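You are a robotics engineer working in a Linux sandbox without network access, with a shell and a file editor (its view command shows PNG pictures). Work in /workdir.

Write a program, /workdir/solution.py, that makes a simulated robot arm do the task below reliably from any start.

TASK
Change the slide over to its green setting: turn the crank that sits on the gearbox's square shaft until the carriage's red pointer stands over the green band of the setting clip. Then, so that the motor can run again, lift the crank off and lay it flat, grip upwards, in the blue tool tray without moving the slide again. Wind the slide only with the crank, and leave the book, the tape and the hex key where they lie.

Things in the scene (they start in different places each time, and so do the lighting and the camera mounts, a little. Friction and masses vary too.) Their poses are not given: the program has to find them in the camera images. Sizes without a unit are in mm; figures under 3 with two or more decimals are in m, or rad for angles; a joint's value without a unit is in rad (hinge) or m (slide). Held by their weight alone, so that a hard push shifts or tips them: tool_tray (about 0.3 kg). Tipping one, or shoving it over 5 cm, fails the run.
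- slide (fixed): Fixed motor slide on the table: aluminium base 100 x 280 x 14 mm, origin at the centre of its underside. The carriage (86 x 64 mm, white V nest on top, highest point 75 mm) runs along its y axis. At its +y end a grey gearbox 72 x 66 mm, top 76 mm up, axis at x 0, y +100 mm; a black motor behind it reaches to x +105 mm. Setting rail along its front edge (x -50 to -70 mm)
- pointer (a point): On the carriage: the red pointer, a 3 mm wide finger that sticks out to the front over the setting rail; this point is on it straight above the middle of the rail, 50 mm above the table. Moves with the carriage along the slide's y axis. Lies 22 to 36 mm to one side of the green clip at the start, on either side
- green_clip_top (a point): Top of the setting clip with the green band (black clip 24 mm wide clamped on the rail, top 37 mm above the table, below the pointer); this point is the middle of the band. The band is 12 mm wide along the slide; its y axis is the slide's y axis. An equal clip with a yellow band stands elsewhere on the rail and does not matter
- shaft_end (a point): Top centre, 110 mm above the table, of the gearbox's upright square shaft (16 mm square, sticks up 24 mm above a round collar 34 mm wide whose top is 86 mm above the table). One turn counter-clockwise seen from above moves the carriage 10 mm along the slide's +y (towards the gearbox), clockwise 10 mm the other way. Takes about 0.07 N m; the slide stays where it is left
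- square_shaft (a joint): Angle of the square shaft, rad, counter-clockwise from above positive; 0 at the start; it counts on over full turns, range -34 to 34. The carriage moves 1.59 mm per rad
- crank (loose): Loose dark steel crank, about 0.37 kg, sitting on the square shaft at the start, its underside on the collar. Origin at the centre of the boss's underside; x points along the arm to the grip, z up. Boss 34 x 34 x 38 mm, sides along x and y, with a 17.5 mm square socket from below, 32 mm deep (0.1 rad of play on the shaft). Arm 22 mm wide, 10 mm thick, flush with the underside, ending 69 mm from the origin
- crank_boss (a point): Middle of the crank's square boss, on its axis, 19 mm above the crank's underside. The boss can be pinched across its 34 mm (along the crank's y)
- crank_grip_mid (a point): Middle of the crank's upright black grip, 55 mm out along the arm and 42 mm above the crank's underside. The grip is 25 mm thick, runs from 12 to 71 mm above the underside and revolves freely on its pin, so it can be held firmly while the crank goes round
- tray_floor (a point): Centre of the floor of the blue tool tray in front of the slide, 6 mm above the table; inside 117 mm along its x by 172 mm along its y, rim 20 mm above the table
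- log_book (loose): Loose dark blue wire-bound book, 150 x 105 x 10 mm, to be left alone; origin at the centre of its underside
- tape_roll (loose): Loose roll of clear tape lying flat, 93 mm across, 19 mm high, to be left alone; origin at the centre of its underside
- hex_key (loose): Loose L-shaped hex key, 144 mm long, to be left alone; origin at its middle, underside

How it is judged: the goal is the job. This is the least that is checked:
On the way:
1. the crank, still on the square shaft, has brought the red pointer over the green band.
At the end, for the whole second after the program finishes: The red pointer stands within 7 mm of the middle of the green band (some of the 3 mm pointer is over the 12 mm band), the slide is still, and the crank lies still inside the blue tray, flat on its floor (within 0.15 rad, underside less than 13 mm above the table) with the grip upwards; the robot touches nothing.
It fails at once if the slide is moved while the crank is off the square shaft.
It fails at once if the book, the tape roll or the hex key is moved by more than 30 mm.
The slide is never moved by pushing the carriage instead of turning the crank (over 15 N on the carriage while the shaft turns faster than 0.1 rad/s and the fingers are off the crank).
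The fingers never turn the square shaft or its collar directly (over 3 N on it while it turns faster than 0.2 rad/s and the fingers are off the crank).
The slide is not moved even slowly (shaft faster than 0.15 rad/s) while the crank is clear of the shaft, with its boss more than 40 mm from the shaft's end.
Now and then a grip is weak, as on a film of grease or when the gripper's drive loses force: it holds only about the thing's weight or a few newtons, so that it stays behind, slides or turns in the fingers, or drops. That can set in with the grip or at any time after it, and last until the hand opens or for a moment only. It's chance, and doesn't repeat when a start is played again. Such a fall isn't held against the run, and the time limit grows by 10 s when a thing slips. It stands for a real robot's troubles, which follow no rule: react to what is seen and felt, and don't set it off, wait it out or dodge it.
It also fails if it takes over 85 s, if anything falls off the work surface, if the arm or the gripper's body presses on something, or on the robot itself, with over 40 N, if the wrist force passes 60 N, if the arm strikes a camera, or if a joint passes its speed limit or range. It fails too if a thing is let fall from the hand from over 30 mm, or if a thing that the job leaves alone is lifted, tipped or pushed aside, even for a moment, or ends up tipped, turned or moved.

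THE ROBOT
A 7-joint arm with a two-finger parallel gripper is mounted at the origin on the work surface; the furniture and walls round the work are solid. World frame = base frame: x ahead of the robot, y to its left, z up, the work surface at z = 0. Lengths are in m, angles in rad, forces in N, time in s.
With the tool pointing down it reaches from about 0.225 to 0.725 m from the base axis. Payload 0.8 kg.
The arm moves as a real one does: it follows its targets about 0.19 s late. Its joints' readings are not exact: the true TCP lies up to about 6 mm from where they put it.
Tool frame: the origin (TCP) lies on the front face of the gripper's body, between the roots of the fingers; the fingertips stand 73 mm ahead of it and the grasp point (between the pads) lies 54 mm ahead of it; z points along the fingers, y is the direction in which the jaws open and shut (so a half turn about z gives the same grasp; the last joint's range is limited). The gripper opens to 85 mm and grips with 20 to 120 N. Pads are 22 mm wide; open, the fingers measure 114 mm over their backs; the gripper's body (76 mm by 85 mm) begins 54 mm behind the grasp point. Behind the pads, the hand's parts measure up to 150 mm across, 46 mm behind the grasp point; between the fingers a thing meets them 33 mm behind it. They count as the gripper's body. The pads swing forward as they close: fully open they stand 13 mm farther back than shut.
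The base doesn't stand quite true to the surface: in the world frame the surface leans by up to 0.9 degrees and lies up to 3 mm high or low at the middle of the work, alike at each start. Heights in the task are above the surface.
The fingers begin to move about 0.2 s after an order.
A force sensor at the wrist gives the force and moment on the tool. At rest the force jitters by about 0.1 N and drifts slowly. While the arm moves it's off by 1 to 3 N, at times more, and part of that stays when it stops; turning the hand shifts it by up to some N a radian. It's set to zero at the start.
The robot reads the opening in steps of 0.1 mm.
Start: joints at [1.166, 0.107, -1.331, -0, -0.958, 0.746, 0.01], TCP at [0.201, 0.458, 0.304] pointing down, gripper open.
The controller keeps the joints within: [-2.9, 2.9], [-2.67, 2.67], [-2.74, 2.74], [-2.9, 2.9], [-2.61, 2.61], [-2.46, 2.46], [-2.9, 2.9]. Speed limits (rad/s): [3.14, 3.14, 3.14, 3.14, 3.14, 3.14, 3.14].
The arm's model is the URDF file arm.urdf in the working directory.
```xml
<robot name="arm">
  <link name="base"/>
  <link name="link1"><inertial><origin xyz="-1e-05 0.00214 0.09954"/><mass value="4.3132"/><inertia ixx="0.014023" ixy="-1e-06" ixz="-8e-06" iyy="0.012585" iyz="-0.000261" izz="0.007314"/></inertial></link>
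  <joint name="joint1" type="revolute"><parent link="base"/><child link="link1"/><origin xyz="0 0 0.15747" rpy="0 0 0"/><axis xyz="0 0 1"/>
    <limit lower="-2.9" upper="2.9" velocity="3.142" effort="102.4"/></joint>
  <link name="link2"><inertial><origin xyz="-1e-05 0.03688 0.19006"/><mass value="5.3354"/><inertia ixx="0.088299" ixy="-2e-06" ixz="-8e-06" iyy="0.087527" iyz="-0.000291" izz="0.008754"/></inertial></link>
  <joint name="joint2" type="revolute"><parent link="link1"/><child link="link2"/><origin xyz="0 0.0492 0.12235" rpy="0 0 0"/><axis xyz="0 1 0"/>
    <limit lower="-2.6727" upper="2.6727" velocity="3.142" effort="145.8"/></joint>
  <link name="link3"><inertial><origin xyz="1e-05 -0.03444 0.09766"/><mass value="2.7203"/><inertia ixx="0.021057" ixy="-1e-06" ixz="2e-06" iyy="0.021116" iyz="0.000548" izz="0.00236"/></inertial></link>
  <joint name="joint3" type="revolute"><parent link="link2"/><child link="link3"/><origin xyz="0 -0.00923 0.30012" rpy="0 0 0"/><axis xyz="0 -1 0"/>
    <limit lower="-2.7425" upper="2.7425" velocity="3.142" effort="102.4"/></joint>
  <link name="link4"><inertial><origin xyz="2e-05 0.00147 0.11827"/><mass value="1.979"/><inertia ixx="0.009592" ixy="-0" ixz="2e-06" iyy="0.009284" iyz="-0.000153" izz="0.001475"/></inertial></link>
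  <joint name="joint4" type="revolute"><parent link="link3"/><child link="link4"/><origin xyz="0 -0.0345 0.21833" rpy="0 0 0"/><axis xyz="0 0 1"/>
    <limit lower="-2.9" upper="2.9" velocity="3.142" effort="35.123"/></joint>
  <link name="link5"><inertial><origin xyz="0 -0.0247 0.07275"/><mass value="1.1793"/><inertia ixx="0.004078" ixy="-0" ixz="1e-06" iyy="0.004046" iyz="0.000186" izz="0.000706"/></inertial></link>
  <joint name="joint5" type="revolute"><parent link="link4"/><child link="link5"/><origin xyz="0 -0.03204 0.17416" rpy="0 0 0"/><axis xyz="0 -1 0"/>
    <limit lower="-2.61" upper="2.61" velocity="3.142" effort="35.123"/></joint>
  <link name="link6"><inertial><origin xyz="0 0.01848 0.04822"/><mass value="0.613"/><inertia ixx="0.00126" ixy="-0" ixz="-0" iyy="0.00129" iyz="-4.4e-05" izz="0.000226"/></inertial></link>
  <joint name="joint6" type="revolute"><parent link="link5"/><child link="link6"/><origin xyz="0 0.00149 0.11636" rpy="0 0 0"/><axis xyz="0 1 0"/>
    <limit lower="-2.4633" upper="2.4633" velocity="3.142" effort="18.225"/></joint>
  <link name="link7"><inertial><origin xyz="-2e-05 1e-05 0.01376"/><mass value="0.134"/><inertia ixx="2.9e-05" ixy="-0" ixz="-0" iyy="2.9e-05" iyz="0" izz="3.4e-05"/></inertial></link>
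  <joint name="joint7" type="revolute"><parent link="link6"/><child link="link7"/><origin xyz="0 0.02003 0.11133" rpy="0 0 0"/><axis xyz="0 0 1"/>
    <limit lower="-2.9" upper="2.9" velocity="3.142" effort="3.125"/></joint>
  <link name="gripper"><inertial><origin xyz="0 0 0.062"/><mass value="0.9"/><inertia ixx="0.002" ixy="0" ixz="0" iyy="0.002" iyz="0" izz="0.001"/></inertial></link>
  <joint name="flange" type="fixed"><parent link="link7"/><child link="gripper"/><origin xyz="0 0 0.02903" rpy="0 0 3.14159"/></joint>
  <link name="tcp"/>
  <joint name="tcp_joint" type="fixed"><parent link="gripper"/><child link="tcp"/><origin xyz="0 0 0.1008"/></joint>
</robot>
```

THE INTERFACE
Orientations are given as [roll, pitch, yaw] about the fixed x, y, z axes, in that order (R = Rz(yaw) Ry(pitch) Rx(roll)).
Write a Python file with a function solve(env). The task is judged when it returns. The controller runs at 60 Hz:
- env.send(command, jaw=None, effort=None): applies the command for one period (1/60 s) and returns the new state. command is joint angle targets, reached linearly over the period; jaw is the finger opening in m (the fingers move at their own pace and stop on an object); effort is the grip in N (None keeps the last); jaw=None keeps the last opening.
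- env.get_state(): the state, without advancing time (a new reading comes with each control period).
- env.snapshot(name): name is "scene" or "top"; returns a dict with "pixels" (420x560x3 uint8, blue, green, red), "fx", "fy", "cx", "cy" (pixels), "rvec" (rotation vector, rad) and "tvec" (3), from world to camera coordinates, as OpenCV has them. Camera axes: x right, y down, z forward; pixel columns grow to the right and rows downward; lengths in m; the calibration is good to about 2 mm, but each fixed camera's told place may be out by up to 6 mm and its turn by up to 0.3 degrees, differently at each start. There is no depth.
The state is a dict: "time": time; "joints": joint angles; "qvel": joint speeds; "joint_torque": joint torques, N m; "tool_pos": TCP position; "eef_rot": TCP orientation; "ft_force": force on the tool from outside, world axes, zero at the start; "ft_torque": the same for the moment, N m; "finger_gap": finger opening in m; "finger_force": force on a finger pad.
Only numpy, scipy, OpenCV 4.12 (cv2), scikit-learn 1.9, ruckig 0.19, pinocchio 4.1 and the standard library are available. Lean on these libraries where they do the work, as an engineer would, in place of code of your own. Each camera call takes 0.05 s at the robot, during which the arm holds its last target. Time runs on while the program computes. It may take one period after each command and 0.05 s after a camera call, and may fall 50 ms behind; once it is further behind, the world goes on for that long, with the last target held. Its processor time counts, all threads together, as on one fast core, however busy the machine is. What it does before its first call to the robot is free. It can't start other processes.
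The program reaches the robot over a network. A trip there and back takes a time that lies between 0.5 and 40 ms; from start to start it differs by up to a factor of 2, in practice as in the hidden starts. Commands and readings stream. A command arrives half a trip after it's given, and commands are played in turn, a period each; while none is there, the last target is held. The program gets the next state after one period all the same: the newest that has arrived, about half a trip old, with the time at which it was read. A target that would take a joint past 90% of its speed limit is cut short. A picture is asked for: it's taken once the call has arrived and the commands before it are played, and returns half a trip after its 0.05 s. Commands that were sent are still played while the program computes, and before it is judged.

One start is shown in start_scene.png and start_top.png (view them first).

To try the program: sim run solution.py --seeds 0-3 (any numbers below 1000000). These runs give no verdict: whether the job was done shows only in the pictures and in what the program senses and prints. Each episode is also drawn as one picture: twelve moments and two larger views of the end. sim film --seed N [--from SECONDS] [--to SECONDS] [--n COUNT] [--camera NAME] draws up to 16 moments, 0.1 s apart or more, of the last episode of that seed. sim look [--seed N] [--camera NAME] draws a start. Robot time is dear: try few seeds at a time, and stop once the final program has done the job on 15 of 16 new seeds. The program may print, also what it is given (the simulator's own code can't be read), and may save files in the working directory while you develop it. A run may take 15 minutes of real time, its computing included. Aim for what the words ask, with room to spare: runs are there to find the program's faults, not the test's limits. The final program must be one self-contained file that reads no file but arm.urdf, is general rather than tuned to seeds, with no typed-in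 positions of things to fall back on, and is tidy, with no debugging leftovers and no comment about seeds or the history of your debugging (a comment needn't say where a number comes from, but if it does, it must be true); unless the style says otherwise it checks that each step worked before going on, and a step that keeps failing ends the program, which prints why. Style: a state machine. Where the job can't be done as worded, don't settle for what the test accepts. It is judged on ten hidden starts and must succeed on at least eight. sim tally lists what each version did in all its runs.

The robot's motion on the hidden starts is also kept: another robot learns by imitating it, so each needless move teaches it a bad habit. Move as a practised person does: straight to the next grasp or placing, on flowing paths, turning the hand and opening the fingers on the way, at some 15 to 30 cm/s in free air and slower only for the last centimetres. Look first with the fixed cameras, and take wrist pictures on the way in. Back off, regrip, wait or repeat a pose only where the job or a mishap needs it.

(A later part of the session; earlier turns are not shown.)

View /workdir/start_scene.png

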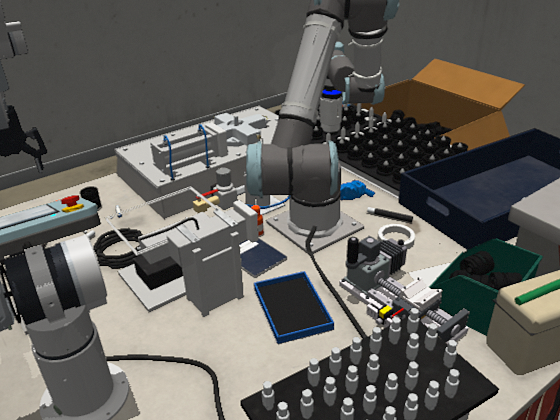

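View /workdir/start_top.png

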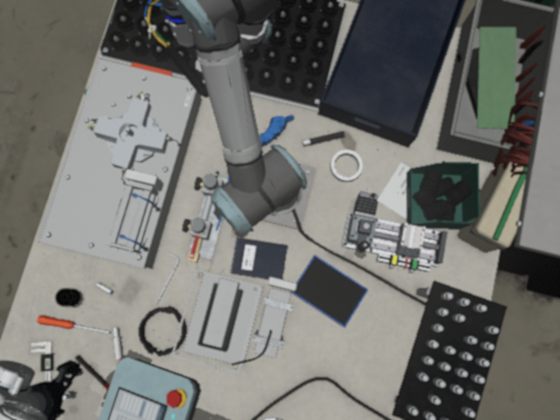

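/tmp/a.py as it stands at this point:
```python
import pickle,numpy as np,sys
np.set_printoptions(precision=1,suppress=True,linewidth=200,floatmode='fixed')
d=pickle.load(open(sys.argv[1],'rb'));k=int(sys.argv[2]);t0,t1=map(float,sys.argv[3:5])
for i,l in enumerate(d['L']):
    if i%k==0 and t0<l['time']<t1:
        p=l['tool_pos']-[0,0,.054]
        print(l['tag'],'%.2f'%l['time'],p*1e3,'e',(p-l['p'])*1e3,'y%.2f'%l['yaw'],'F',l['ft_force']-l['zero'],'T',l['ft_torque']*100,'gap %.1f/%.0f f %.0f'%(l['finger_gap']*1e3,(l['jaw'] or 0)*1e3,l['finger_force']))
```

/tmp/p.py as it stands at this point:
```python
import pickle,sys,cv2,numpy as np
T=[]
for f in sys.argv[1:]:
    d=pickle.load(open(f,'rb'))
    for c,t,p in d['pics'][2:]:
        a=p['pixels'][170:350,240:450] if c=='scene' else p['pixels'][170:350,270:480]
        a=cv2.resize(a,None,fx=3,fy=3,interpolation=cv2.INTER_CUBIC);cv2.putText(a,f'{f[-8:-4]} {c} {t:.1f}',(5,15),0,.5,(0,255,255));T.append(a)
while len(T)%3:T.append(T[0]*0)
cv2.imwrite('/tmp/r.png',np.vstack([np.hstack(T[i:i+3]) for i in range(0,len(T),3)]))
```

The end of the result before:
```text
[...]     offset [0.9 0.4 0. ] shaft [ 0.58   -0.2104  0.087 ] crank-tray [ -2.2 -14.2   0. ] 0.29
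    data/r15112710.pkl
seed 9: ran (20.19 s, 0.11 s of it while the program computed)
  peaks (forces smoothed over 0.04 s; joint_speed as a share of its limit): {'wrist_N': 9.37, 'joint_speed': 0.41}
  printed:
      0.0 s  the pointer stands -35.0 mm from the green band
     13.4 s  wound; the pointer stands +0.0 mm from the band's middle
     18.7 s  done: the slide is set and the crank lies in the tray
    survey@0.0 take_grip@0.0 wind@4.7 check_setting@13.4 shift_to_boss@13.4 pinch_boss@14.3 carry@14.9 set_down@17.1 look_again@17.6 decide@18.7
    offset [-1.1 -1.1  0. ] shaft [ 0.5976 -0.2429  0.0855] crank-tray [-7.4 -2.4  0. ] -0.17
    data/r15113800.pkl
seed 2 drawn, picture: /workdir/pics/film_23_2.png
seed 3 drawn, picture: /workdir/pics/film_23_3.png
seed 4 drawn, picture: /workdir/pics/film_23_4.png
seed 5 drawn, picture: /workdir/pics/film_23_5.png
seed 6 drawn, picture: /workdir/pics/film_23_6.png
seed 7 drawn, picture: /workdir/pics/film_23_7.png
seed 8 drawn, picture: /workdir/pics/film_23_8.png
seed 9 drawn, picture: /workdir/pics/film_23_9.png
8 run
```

```bash
cd /workdir; cat > /tmp/s.py <<'E'
import pickle,numpy as np,sys,itertools
np.set_printoptions(precision=1,suppress=True,linewidth=200,floatmode='fixed')
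for f in sys.argv[1:]:
    d=pickle.load(open(f,'rb'));print(f)
    for tag,g in itertools.groupby(d['L'],lambda l:l['tag']):
        g=list(g);F=np.array([l['ft_force']-l['zero'] for l in g]);gap=[l['finger_gap']*1e3 for l in g];ff=[l['finger_force'] for l in g]
        if tag in('wind','carry','set_down','pinch_boss'):print('  %-10s'%tag,'Fmin',F.min(0),'max',F.max(0),'Tz %.3f'%max(abs(l['ft_torque'][2]) for l in g),'gap %.1f-%.1f'%(min(gap),max(gap)),'ff %.0f-%.0f'%(min(ff),max(ff)),'end',(g[-1]['tool_pos']-[0,0,.054])*1e3,F[-1])
E
python /tmp/s.py data/r150[78]*.pkl data/r151*.pkl; python /tmp/a.py data/r15082195.pkl 6 3.8 8; python /tmp/a.py data/r15081701.pkl 4 14 16;python /tmp/p.py data/r15081701.pkl data/r15082195.pkl data/r15109046.pkl
```

View /tmp/r.png

```text
data/r15079308.pkl
  wind       Fmin [-2.6 -5.7 -1.5] max [7.1 5.6 9.8] Tz 0.033 gap 23.3-23.5 ff 34-36 end [ 595.9 -167.2  149.0] [ 1.1 -2.9 -1.5]
  pinch_boss Fmin [-2.7  0.0 -0.4] max [0.1 1.2 4.5] Tz 0.012 gap 33.5-60.0 ff 0-36 end [ 604.8 -208.4  113.6] [-2.1  0.7  1.4]
  carry      Fmin [-2.7 -0.5 -5.0] max [1.8 1.7 4.2] Tz 0.054 gap 33.5-33.5 ff 35-36 end [ 413.9 -156.4   47.9] [-0.4  0.5 -3.1]
  set_down   Fmin [-1.3  0.0 -3.6] max [0.1 0.8 7.0] Tz 0.014 gap 33.5-33.5 ff 36-37 end [ 413.2 -156.2   34.8] [-1.3  0.7  2.3]
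data/r15080161.pkl
  wind       Fmin [-3.1 -5.7 -3.0] max [5.8 3.1 8.8] Tz 0.028 gap 23.5-23.5 ff 34-36 end [ 629.4 -300.1  147.7] [ 0.1  0.9 -3.0]
  pinch_boss Fmin [-1.3 -1.7 -1.6] max [0.2 0.4 4.8] Tz 0.018 gap 33.6-60.0 ff 0-37 end [ 600.8 -256.1  113.2] [-0.7 -1.6  1.2]
  carry      Fmin [-2.4 -4.7 -7.1] max [3.4 1.3 3.4] Tz 0.029 gap 33.6-33.6 ff 36-37 end [ 417.2 -160.3   47.3] [-0.5  0.1 -3.7]
  set_down   Fmin [-1.4 -0.1 -4.2] max [0.1 1.0 7.1] Tz 0.049 gap 33.6-33.6 ff 36-37 end [ 416.8 -160.6   34.6] [-1.4  1.0  2.3]
data/r15081701.pkl
  wind       Fmin [-2.5 -5.3 -1.2] max [5.7 4.1 9.4] Tz 0.022 gap 23.3-23.3 ff 35-36 end [ 634.2 -243.9  147.8] [-2.4  0.6 -0.0]
  pinch_boss Fmin [-1.7 -0.3 -0.8] max [1.2 5.8 8.5] Tz 0.084 gap 35.5-60.0 ff 0-35 end [ 584.7 -251.2  115.4] [-1.2  3.4  8.3]
  carry      Fmin [-1.1 -1.7 -7.1] max [4.9 3.6 8.4] Tz 0.051 gap 35.5-35.5 ff 33-34 end [ 409.5 -165.8   48.0] [ 1.0 -0.3 -5.1]
  set_down   Fmin [-1.1 -1.0 -5.5] max [1.2 0.4 4.2] Tz 0.038 gap 35.5-35.5 ff 34-35 end [ 409.1 -165.1   36.7] [-1.1  0.1  3.1]
data/r15082195.pkl
  wind       Fmin [-4.8 -5.7 -1.6] max [ 7.5  5.9 11.6] Tz 0.039 gap 23.3-23.3 ff 35-38 end [ 585.5 -290.9  150.4] [ 0.8 -1.1 -0.9]
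  pinch_boss Fmin [-1.3 -0.6 -1.7] max [0.3 0.0 4.2] Tz 0.029 gap 34.6-60.0 ff 0-35 end [ 608.8 -249.7  114.0] [-0.4 -0.5  0.9]
  carry      Fmin [-1.8 -3.3 -6.7] max [4.1 0.4 3.0] Tz 0.020 gap 34.6-34.6 ff 34-35 end [ 422.2 -168.4   47.7] [-0.2 -0.6 -4.9]
  set_down   Fmin [-2.2 -1.0 -5.1] max [0.2 0.5 6.2] Tz 0.034 gap 34.6-34.6 ff 35-36 end [ 421.8 -168.3   35.3] [-2.2  0.5  6.2]
data/r15107873.pkl
  wind       Fmin [-2.2 -6.1 -5.8] max [5.1 2.7 8.9] Tz 0.017 gap 23.5-23.5 ff 34-35 end [ 549.4 -235.4  147.6] [ 3.8  0.1 -5.6]
  pinch_boss Fmin [-2.6 -0.3 -1.2] max [0.2 3.0 5.9] Tz 0.042 gap 33.5-60.0 ff 0-36 end [ 592.6 -222.2  112.9] [-1.7  2.1  1.9]
  carry      Fmin [-2.8 -1.1 -5.3] max [1.3 2.1 5.4] Tz 0.027 gap 33.5-33.5 ff 35-36 end [ 421.4 -160.7   47.4] [-0.4 -0.0 -3.1]
  set_down   Fmin [-1.5 -0.5 -3.3] max [0.4 0.3 7.0] Tz 0.009 gap 33.5-33.5 ff 35-37 end [ 420.7 -160.6   34.1] [-1.5  0.3  1.5]
data/r15109046.pkl
  wind       Fmin [-3.3 -3.3 -3.9] max [4.7 4.3 8.8] Tz 0.023 gap 23.3-23.3 ff 34-36 end [ 546.2 -269.0  148.9] [ 0.4  1.3 -0.4]
  pinch_boss Fmin [-0.4 -1.9 -0.8] max [0.4 0.2 4.7] Tz 0.058 gap 33.5-60.0 ff 0-36 end [ 589.4 -248.7  115.2] [-0.3 -1.9  1.8]
  carry      Fmin [-1.2 -4.4 -5.1] max [3.7 1.1 4.3] Tz 0.024 gap 33.5-33.5 ff 35-36 end [ 409.4 -150.2   48.3] [ 0.1 -0.6 -2.2]
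  set_down   Fmin [-1.0 -0.9 -2.9] max [0.5 0.2 8.6] Tz 0.035 gap 33.5-33.5 ff 36-37 end [ 409.0 -150.5   36.5] [-1.0  0.2  2.1]
data/r15112710.pkl
  wind       Fmin [-2.7 -5.0 -6.1] max [4.8 4.5 8.2] Tz 0.024 gap 23.3-23.3 ff 34-36 end [ 579.7 -155.1  149.0] [ 1.5 -2.9 -2.7]
  pinch_boss Fmin [-1.2 -0.0 -1.3] max [0.7 1.1 5.5] Tz 0.032 gap 34.6-60.0 ff 0-35 end [ 581.8 -201.8  114.7] [-0.1  0.5  2.3]
  carry      Fmin [-1.6 -0.5 -4.7] max [4.0 1.6 3.6] Tz 0.681 gap 33.4-34.6 ff 35-44 end [ 413.0 -165.8   47.4] [-0.1  0.4 -3.2]
  set_down   Fmin [-1.4  0.1 -3.4] max [0.2 0.8 5.0] Tz 0.024 gap 33.4-33.4 ff 44-45 end [ 412.5 -165.5   35.7] [-1.4  0.6  5.0]
data/r15113800.pkl
  wind       Fmin [-4.2 -5.8 -6.1] max [4.9 3.7 7.0] Tz 0.050 gap 23.5-23.5 ff 34-36 end [ 655.9 -256.0  145.9] [-2.1 -1.4  3.2]
  pinch_boss Fmin [-0.9 -3.1 -0.7] max [ 0.9 -0.0  5.0] Tz 0.026 gap 35.0-60.0 ff 0-35 end [ 603.9 -247.8  114.1] [-0.8 -2.7  3.2]
  carry      Fmin [-1.2 -5.1 -8.0] max [3.4 1.7 4.4] Tz 0.040 gap 34.8-35.0 ff 34-35 end [ 415.2 -165.9   48.1] [ 1.0 -0.4 -4.3]
  set_down   Fmin [-1.6 -0.8 -4.2] max [1.3 0.2 5.1] Tz 0.051 gap 34.8-34.8 ff 35-36 end [ 414.1 -166.3   35.4] [-1.6  0.0  5.1]
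take_grip 3.88 [ 553.2 -218.5  153.8] e [0.1 0.6 6.8] y1.22 F [-0.2  0.3 -0.8] T [-2.9  0.1  0.2] gap 60.0/60 f 0
take_grip 3.98 [ 552.8 -218.5  149.1] e [-0.3  0.6  2.1] y1.22 F [-0.3 -0.2 -0.5] T [-2.3  1.8 -0.2] gap 60.0/52 f 0
take_grip 4.08 [ 553.2 -218.9  148.2] e [0.2 0.2 1.2] y1.22 F [-0.1  0.1 -0.4] T [-2.6  1.3  0.2] gap 60.0/44 f 0
take_grip 4.17 [ 553.4 -219.1  148.1] e [ 0.3 -0.1  1.0] y1.22 F [-0.1 -0.2 -0.0] T [-2.4  0.8  0.2] gap 52.7/36 f 0
take_grip 4.28 [ 553.3 -219.1  147.6] e [ 0.2 -0.1  0.6] y1.22 F [ 0.1  0.0 -0.3] T [-2.6  0.6  0.3] gap 44.6/28 f 0
take_grip 4.38 [ 554.6 -219.6  147.6] e [ 1.5 -0.5  0.6] y1.22 F [ 2.1 -0.6 -1.0] T [-12.0 -34.7   0.9] gap 36.7/20 f 1
take_grip 4.47 [ 556.8 -220.5  147.7] e [ 3.3 -1.3  0.7] y1.22 F [ 5.5 -2.1 -2.5] T [ -45.0 -104.2   -1.5] gap 28.7/12 f 3
take_grip 4.58 [ 558.2 -221.1  148.2] e [ 3.9 -1.6  1.1] y1.22 F [ 6.6 -2.6 -2.5] T [ -58.1 -134.9   -2.3] gap 23.3/9 f 36
take_grip 4.67 [ 558.2 -221.2  148.1] e [ 3.0 -1.3  1.0] y1.22 F [ 5.8 -2.3 -0.4] T [ -50.2 -121.4   -0.9] gap 23.3/9 f 36
take_grip 4.78 [ 558.4 -221.2  148.1] e [ 2.4 -1.1  1.1] y1.22 F [ 4.9 -2.0  0.7] T [ -45.2 -105.5   -1.2] gap 23.3/9 f 36
take_grip 4.88 [ 558.7 -221.3  148.1] e [ 2.0 -0.9  1.1] y1.22 F [ 4.5 -1.7  1.3] T [-42.5 -99.4  -0.4] gap 23.3/9 f 36
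take_grip 4.97 [ 558.8 -221.4  148.1] e [ 1.5 -0.8  1.1] y1.22 F [ 4.5 -1.8  1.6] T [ -44.0 -106.6   -0.7] gap 23.3/9 f 37
take_grip 5.08 [ 559.0 -221.5  148.2] e [ 1.1 -0.6  1.1] y1.22 F [ 4.4 -1.6  2.2] T [ -45.5 -107.9   -1.4] gap 23.3/9 f 37
take_grip 5.17 [ 559.2 -221.5  148.2] e [ 0.6 -0.5  1.1] y1.22 F [ 4.5 -1.6  2.9] T [ -47.0 -113.7   -0.6] gap 23.3/9 f 37
take_grip 5.28 [ 559.3 -221.6  148.2] e [ 0.1 -0.3  1.1] y1.22 F [ 4.3 -1.7  3.7] T [ -46.5 -114.5   -1.8] gap 23.3/9 f 38
take_grip 5.38 [ 559.5 -221.7  148.2] e [-0.3 -0.1  1.1] y1.22 F [ 3.9 -1.4  4.7] T [ -45.2 -110.8   -1.2] gap 23.3/9 f 38
wind 5.47 [ 559.6 -221.7  148.2] e [-0.7 -0.0  1.1] y1.22 F [ 3.6 -1.3  5.6] T [ -41.8 -103.0   -0.6] gap 23.3/9 f 38
wind 5.58 [ 559.8 -221.8  148.2] e [-1.1 -0.6  1.0] y1.22 F [ 3.1 -1.2  6.1] T [-38.2 -95.8  -0.8] gap 23.3/9 f 38
wind 5.67 [ 559.9 -221.8  148.2] e [-2.3 -3.0  0.9] y1.22 F [ 2.8 -1.1  6.4] T [-36.0 -91.1  -0.8] gap 23.3/9 f 38
wind 5.78 [ 560.2 -221.3  148.3] e [-4.4 -6.7  0.9] y1.22 F [ 2.1 -1.9  6.7] T [-48.8 -77.9  -1.1] gap 23.3/9 f 38
wind 5.88 [ 561.1 -219.5  148.4] e [ -7.5 -10.6   0.9] y1.22 F [ 1.7 -3.0  6.4] T [-66.6 -64.2  -0.7] gap 23.3/9 f 38
wind 5.97 [ 563.4 -215.2  148.4] e [-11.5 -13.1   0.7] y1.22 F [ 1.9 -3.1  6.4] T [-68.9 -59.9   0.3] gap 23.3/9 f 38
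wind 6.08 [ 567.2 -209.4  148.4] e [-16.7 -14.2   0.6] y1.22 F [ 0.8 -2.5  6.9] T [-69.9 -42.0   0.3] gap 23.3/9 f 38
wind 6.17 [ 573.2 -202.7  148.4] e [-23.1 -13.1   0.5] y1.22 F [-0.1 -1.9  7.0] T [-63.8 -19.8   0.9] gap 23.3/9 f 38
wind 6.28 [ 581.8 -195.8  148.4] e [-29.2  -8.8   0.3] y1.22 F [-1.7 -1.3  8.0] T [-45.1   7.1   0.4] gap 23.3/9 f 38
wind 6.38 [ 593.3 -190.0  148.4] e [-32.7  -1.5   0.1] y1.22 F [-2.1  1.0  9.2] T [-8.2 32.2  0.6] gap 23.3/9 f 38
wind 6.47 [ 607.1 -186.7  148.3] e [-33.0   7.3  -0.2] y1.22 F [-2.3  2.7  9.8] T [40.0 43.2 -1.3] gap 23.3/9 f 38
wind 6.58 [ 622.3 -187.1  148.3] e [-29.9  15.8  -0.4] y1.22 F [-0.9  5.2 10.0] T [74.7 30.8 -2.3] gap 23.3/9 f 37
wind 6.67 [ 637.0 -191.5  148.3] e [-24.4  23.3  -0.6] y1.22 F [ 0.6  4.7 10.2] T [83.5 14.7 -2.5] gap 23.3/9 f 36
wind 6.78 [ 649.6 -199.7  148.4] e [-17.4  29.1  -0.7] y1.21 F [1.7 5.2 9.7] T [89.6 -2.6 -3.5] gap 23.3/9 f 36
wind 6.88 [ 659.4 -211.7  149.0] e [-9.1 32.1 -0.3] y1.21 F [ 3.6  4.7 10.5] T [ 86.5 -26.1  -3.4] gap 23.3/9 f 36
wind 6.97 [ 665.4 -226.0  149.4] e [-0.5 32.6 -0.1] y1.21 F [ 5.9  3.1 11.1] T [ 76.1 -50.1  -3.0] gap 23.3/9 f 36
wind 7.08 [ 667.4 -241.6  149.6] e [ 8.1 30.7 -0.1] y1.21 F [ 6.2  1.5 10.3] T [ 52.0 -76.2  -2.8] gap 23.3/9 f 35
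wind 7.17 [ 664.9 -257.5  149.9] e [15.8 26.1 -0.1] y1.21 F [ 7.2 -0.5  9.7] T [ 13.0 -93.5  -2.0] gap 23.3/9 f 35
wind 7.28 [ 658.1 -272.5  150.1] e [21.9 19.3 -0.1] y1.21 F [ 7.2 -1.9  9.4] T [-20.9 -93.5  -2.0] gap 23.3/9 f 35
wind 7.38 [ 647.0 -285.1  150.0] e [25.5 11.0 -0.4] y1.21 F [ 5.0 -4.6  7.8] T [-56.3 -71.3  -0.8] gap 23.3/9 f 35
wind 7.47 [ 632.7 -293.9  149.8] e [26.7  2.3 -0.7] y1.20 F [ 3.5 -4.5  7.9] T [-76.5 -49.8   0.2] gap 23.3/9 f 36
wind 7.58 [ 616.7 -297.8  149.6] e [25.6 -6.0 -1.1] y1.20 F [ 1.7 -5.1  7.2] T [-80.1 -26.1   0.6] gap 23.3/9 f 36
wind 7.67 [ 600.6 -296.8  149.4] e [ 22.7 -13.4  -1.4] y1.20 F [ 1.1 -3.9  6.3] T [-71.5  -8.1   0.7] gap 23.3/9 f 36
wind 7.78 [ 585.7 -291.0  149.3] e [ 18.0 -19.4  -1.7] y1.20 F [ 0.3 -4.2  5.3] T [-53.4  -0.8   0.9] gap 23.3/9 f 36
wind 7.88 [ 573.4 -281.6  149.2] e [ 12.2 -24.3  -1.8] y1.20 F [ 1.7 -1.3  4.2] T [-18.3 -22.7   0.3] gap 23.3/9 f 36
wind 7.97 [ 564.5 -269.2  149.3] e [  5.5 -27.7  -1.7] y1.19 F [ 1.0 -0.7  2.1] T [-17.9 -34.4  -0.9] gap 23.3/9 f 36
shift_to_boss 14.03 [ 597.0 -254.1  138.6] e [11.7 -0.9 22.8] y0.28 F [-1.3  0.3  0.4] T [-2.7  5.2  0.1] gap 60.0/60 f 0
shift_to_boss 14.10 [ 592.4 -254.4  130.8] e [ 7.2 -1.1 17.2] y0.28 F [-1.2  0.0 -0.5] T [-2.9  4.5 -0.1] gap 60.0/60 f 0
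shift_to_boss 14.17 [ 589.4 -254.2  123.7] e [ 4.2 -1.0 10.4] y0.28 F [-0.6 -0.1 -0.6] T [-2.5  3.4  0.3] gap 60.0/60 f 0
pinch_boss 14.23 [ 587.5 -253.8  118.6] e [ 2.3 -0.5  5.3] y0.28 F [ 0.7 -0.3 -0.7] T [-2.8  2.3  0.1] gap 60.0/55 f 0
pinch_boss 14.30 [ 586.6 -253.6  116.3] e [ 1.4 -0.3  3.1] y0.28 F [ 0.8  0.2 -0.4] T [-1.8  3.7 -0.3] gap 60.0/49 f 0
pinch_boss 14.37 [ 586.8 -253.7  116.0] e [ 1.6 -0.4  2.7] y0.28 F [ 1.1 -0.1  0.2] T [-3.0  1.2 -0.4] gap 60.0/44 f 0
pinch_boss 14.43 [ 586.7 -253.7  115.6] e [ 1.5 -0.3  2.3] y0.28 F [1.2 0.0 0.2] T [-3.1  0.7 -0.3] gap 55.3/39 f 0
pinch_boss 14.50 [ 586.2 -253.5  115.0] e [ 1.0 -0.1  1.7] y0.28 F [ 0.8  0.1 -0.1] T [-2.1  1.5 -0.0] gap 50.0/33 f 0
pinch_boss 14.57 [ 585.9 -253.4  114.7] e [ 0.7 -0.0  1.4] y0.28 F [ 0.8  0.0 -0.1] T [-2.5  2.1  0.1] gap 44.6/28 f 0
pinch_boss 14.63 [ 585.1 -252.4  115.0] e [-0.1  1.0  1.7] y0.28 F [-0.6  2.4  2.4] T [55.0 30.3 -4.6] gap 39.4/23 f 2
pinch_boss 14.70 [ 584.8 -251.2  115.5] e [-0.4  1.9  2.2] y0.28 F [-1.4  3.6  2.2] T [70.8 47.8 -6.2] gap 35.5/18 f 34
pinch_boss 14.77 [ 584.7 -251.4  115.4] e [-0.3  1.3  2.1] y0.28 F [-0.7  5.8  5.6] T [121.2  33.9  -7.0] gap 35.5/18 f 34
pinch_boss 14.83 [ 584.8 -251.3  115.4] e [-0.1  1.0  2.1] y0.28 F [-1.7  3.9  6.0] T [81.4 55.9 -7.5] gap 35.5/18 f 35
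pinch_boss 14.90 [ 584.7 -251.4  115.4] e [-0.1  0.5  2.1] y0.28 F [-0.9  5.5  6.8] T [117.9  41.4  -6.1] gap 35.5/18 f 34
pinch_boss 14.97 [ 584.8 -251.3  115.4] e [0.1 0.2 2.1] y0.28 F [-1.5  4.2  7.8] T [88.1 55.1 -7.1] gap 35.5/18 f 35
pinch_boss 15.03 [ 584.7 -251.3  115.4] e [ 0.2 -0.3  2.1] y0.28 F [-1.1  4.6  8.5] T [101.5  49.5  -6.1] gap 35.5/18 f 34
pinch_boss 15.10 [ 584.7 -251.2  115.4] e [ 0.3 -0.6  2.1] y0.28 F [-1.3  3.4  8.5] T [79.9 54.7 -5.7] gap 35.5/18 f 34
carry 15.17 [ 584.6 -251.2  115.4] e [ 0.2 -0.7  2.0] y0.28 F [-1.0  3.5  8.4] T [79.2 49.1 -4.6] gap 35.5/18 f 34
carry 15.23 [ 584.6 -251.1  115.4] e [ 0.2 -0.6  0.4] y0.28 F [-1.1  2.6  7.9] T [64.1 50.9 -4.1] gap 35.5/18 f 34
carry 15.30 [ 584.6 -251.1  115.4] e [ 0.2 -0.6 -3.9] y0.28 F [-0.7  2.5  7.0] T [61.4 43.7 -3.7] gap 35.5/18 f 34
carry 15.37 [ 584.5 -251.0  115.4] e [ 0.1 -0.5 -9.7] y0.28 F [0.1 2.0 4.8] T [49.4 28.9 -3.1] gap 35.5/18 f 34
carry 15.43 [ 584.4 -251.0  115.6] e [  0.0  -0.5 -15.6] y0.28 F [ 2.1  1.0 -1.8] T [ 22.8 -13.1  -2.2] gap 35.5/18 f 33
carry 15.50 [ 584.1 -251.0  116.3] e [ -0.3  -0.5 -20.8] y0.28 F [ 4.2  0.4 -6.4] T [  6.5 -61.4  -2.8] gap 35.5/18 f 34
carry 15.57 [ 584.1 -250.6  121.2] e [ -0.3  -0.1 -22.0] y0.28 F [ 4.2  0.5 -6.4] T [  9.1 -64.3  -2.7] gap 35.5/18 f 34
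carry 15.63 [ 584.1 -250.4  129.6] e [ -0.3   0.1 -21.3] y0.28 F [ 3.7  0.7 -4.4] T [  8.5 -38.7  -1.5] gap 35.5/18 f 34
carry 15.70 [ 584.1 -251.0  137.9] e [ -0.1  -0.6 -24.0] y0.28 F [ 3.4 -0.3 -4.4] T [ -0.5 -24.7  -0.6] gap 35.5/18 f 34
carry 15.77 [ 582.4 -251.2  145.1] e [  8.1  -5.6 -24.5] y0.28 F [ 0.3 -0.2 -5.1] T [-3.8 11.1  0.2] gap 35.5/18 f 34
carry 15.83 [ 581.3 -250.6  152.7] e [ 21.6 -12.1 -18.5] y0.29 F [ 1.8 -0.6 -6.0] T [-10.2  -8.9  -0.5] gap 35.5/18 f 34
carry 15.90 [ 577.2 -248.3  162.1] e [ 32.4 -17.2  -8.5] y0.31 F [ 2.7 -0.8 -4.6] T [-13.1 -17.8  -0.6] gap 35.5/18 f 34
carry 15.97 [ 568.0 -243.8  170.4] e [ 38.1 -19.9   1.4] y0.33 F [ 2.3 -1.4 -3.0] T [-7.7 -4.5 -0.2] gap 35.5/18 f 34
```

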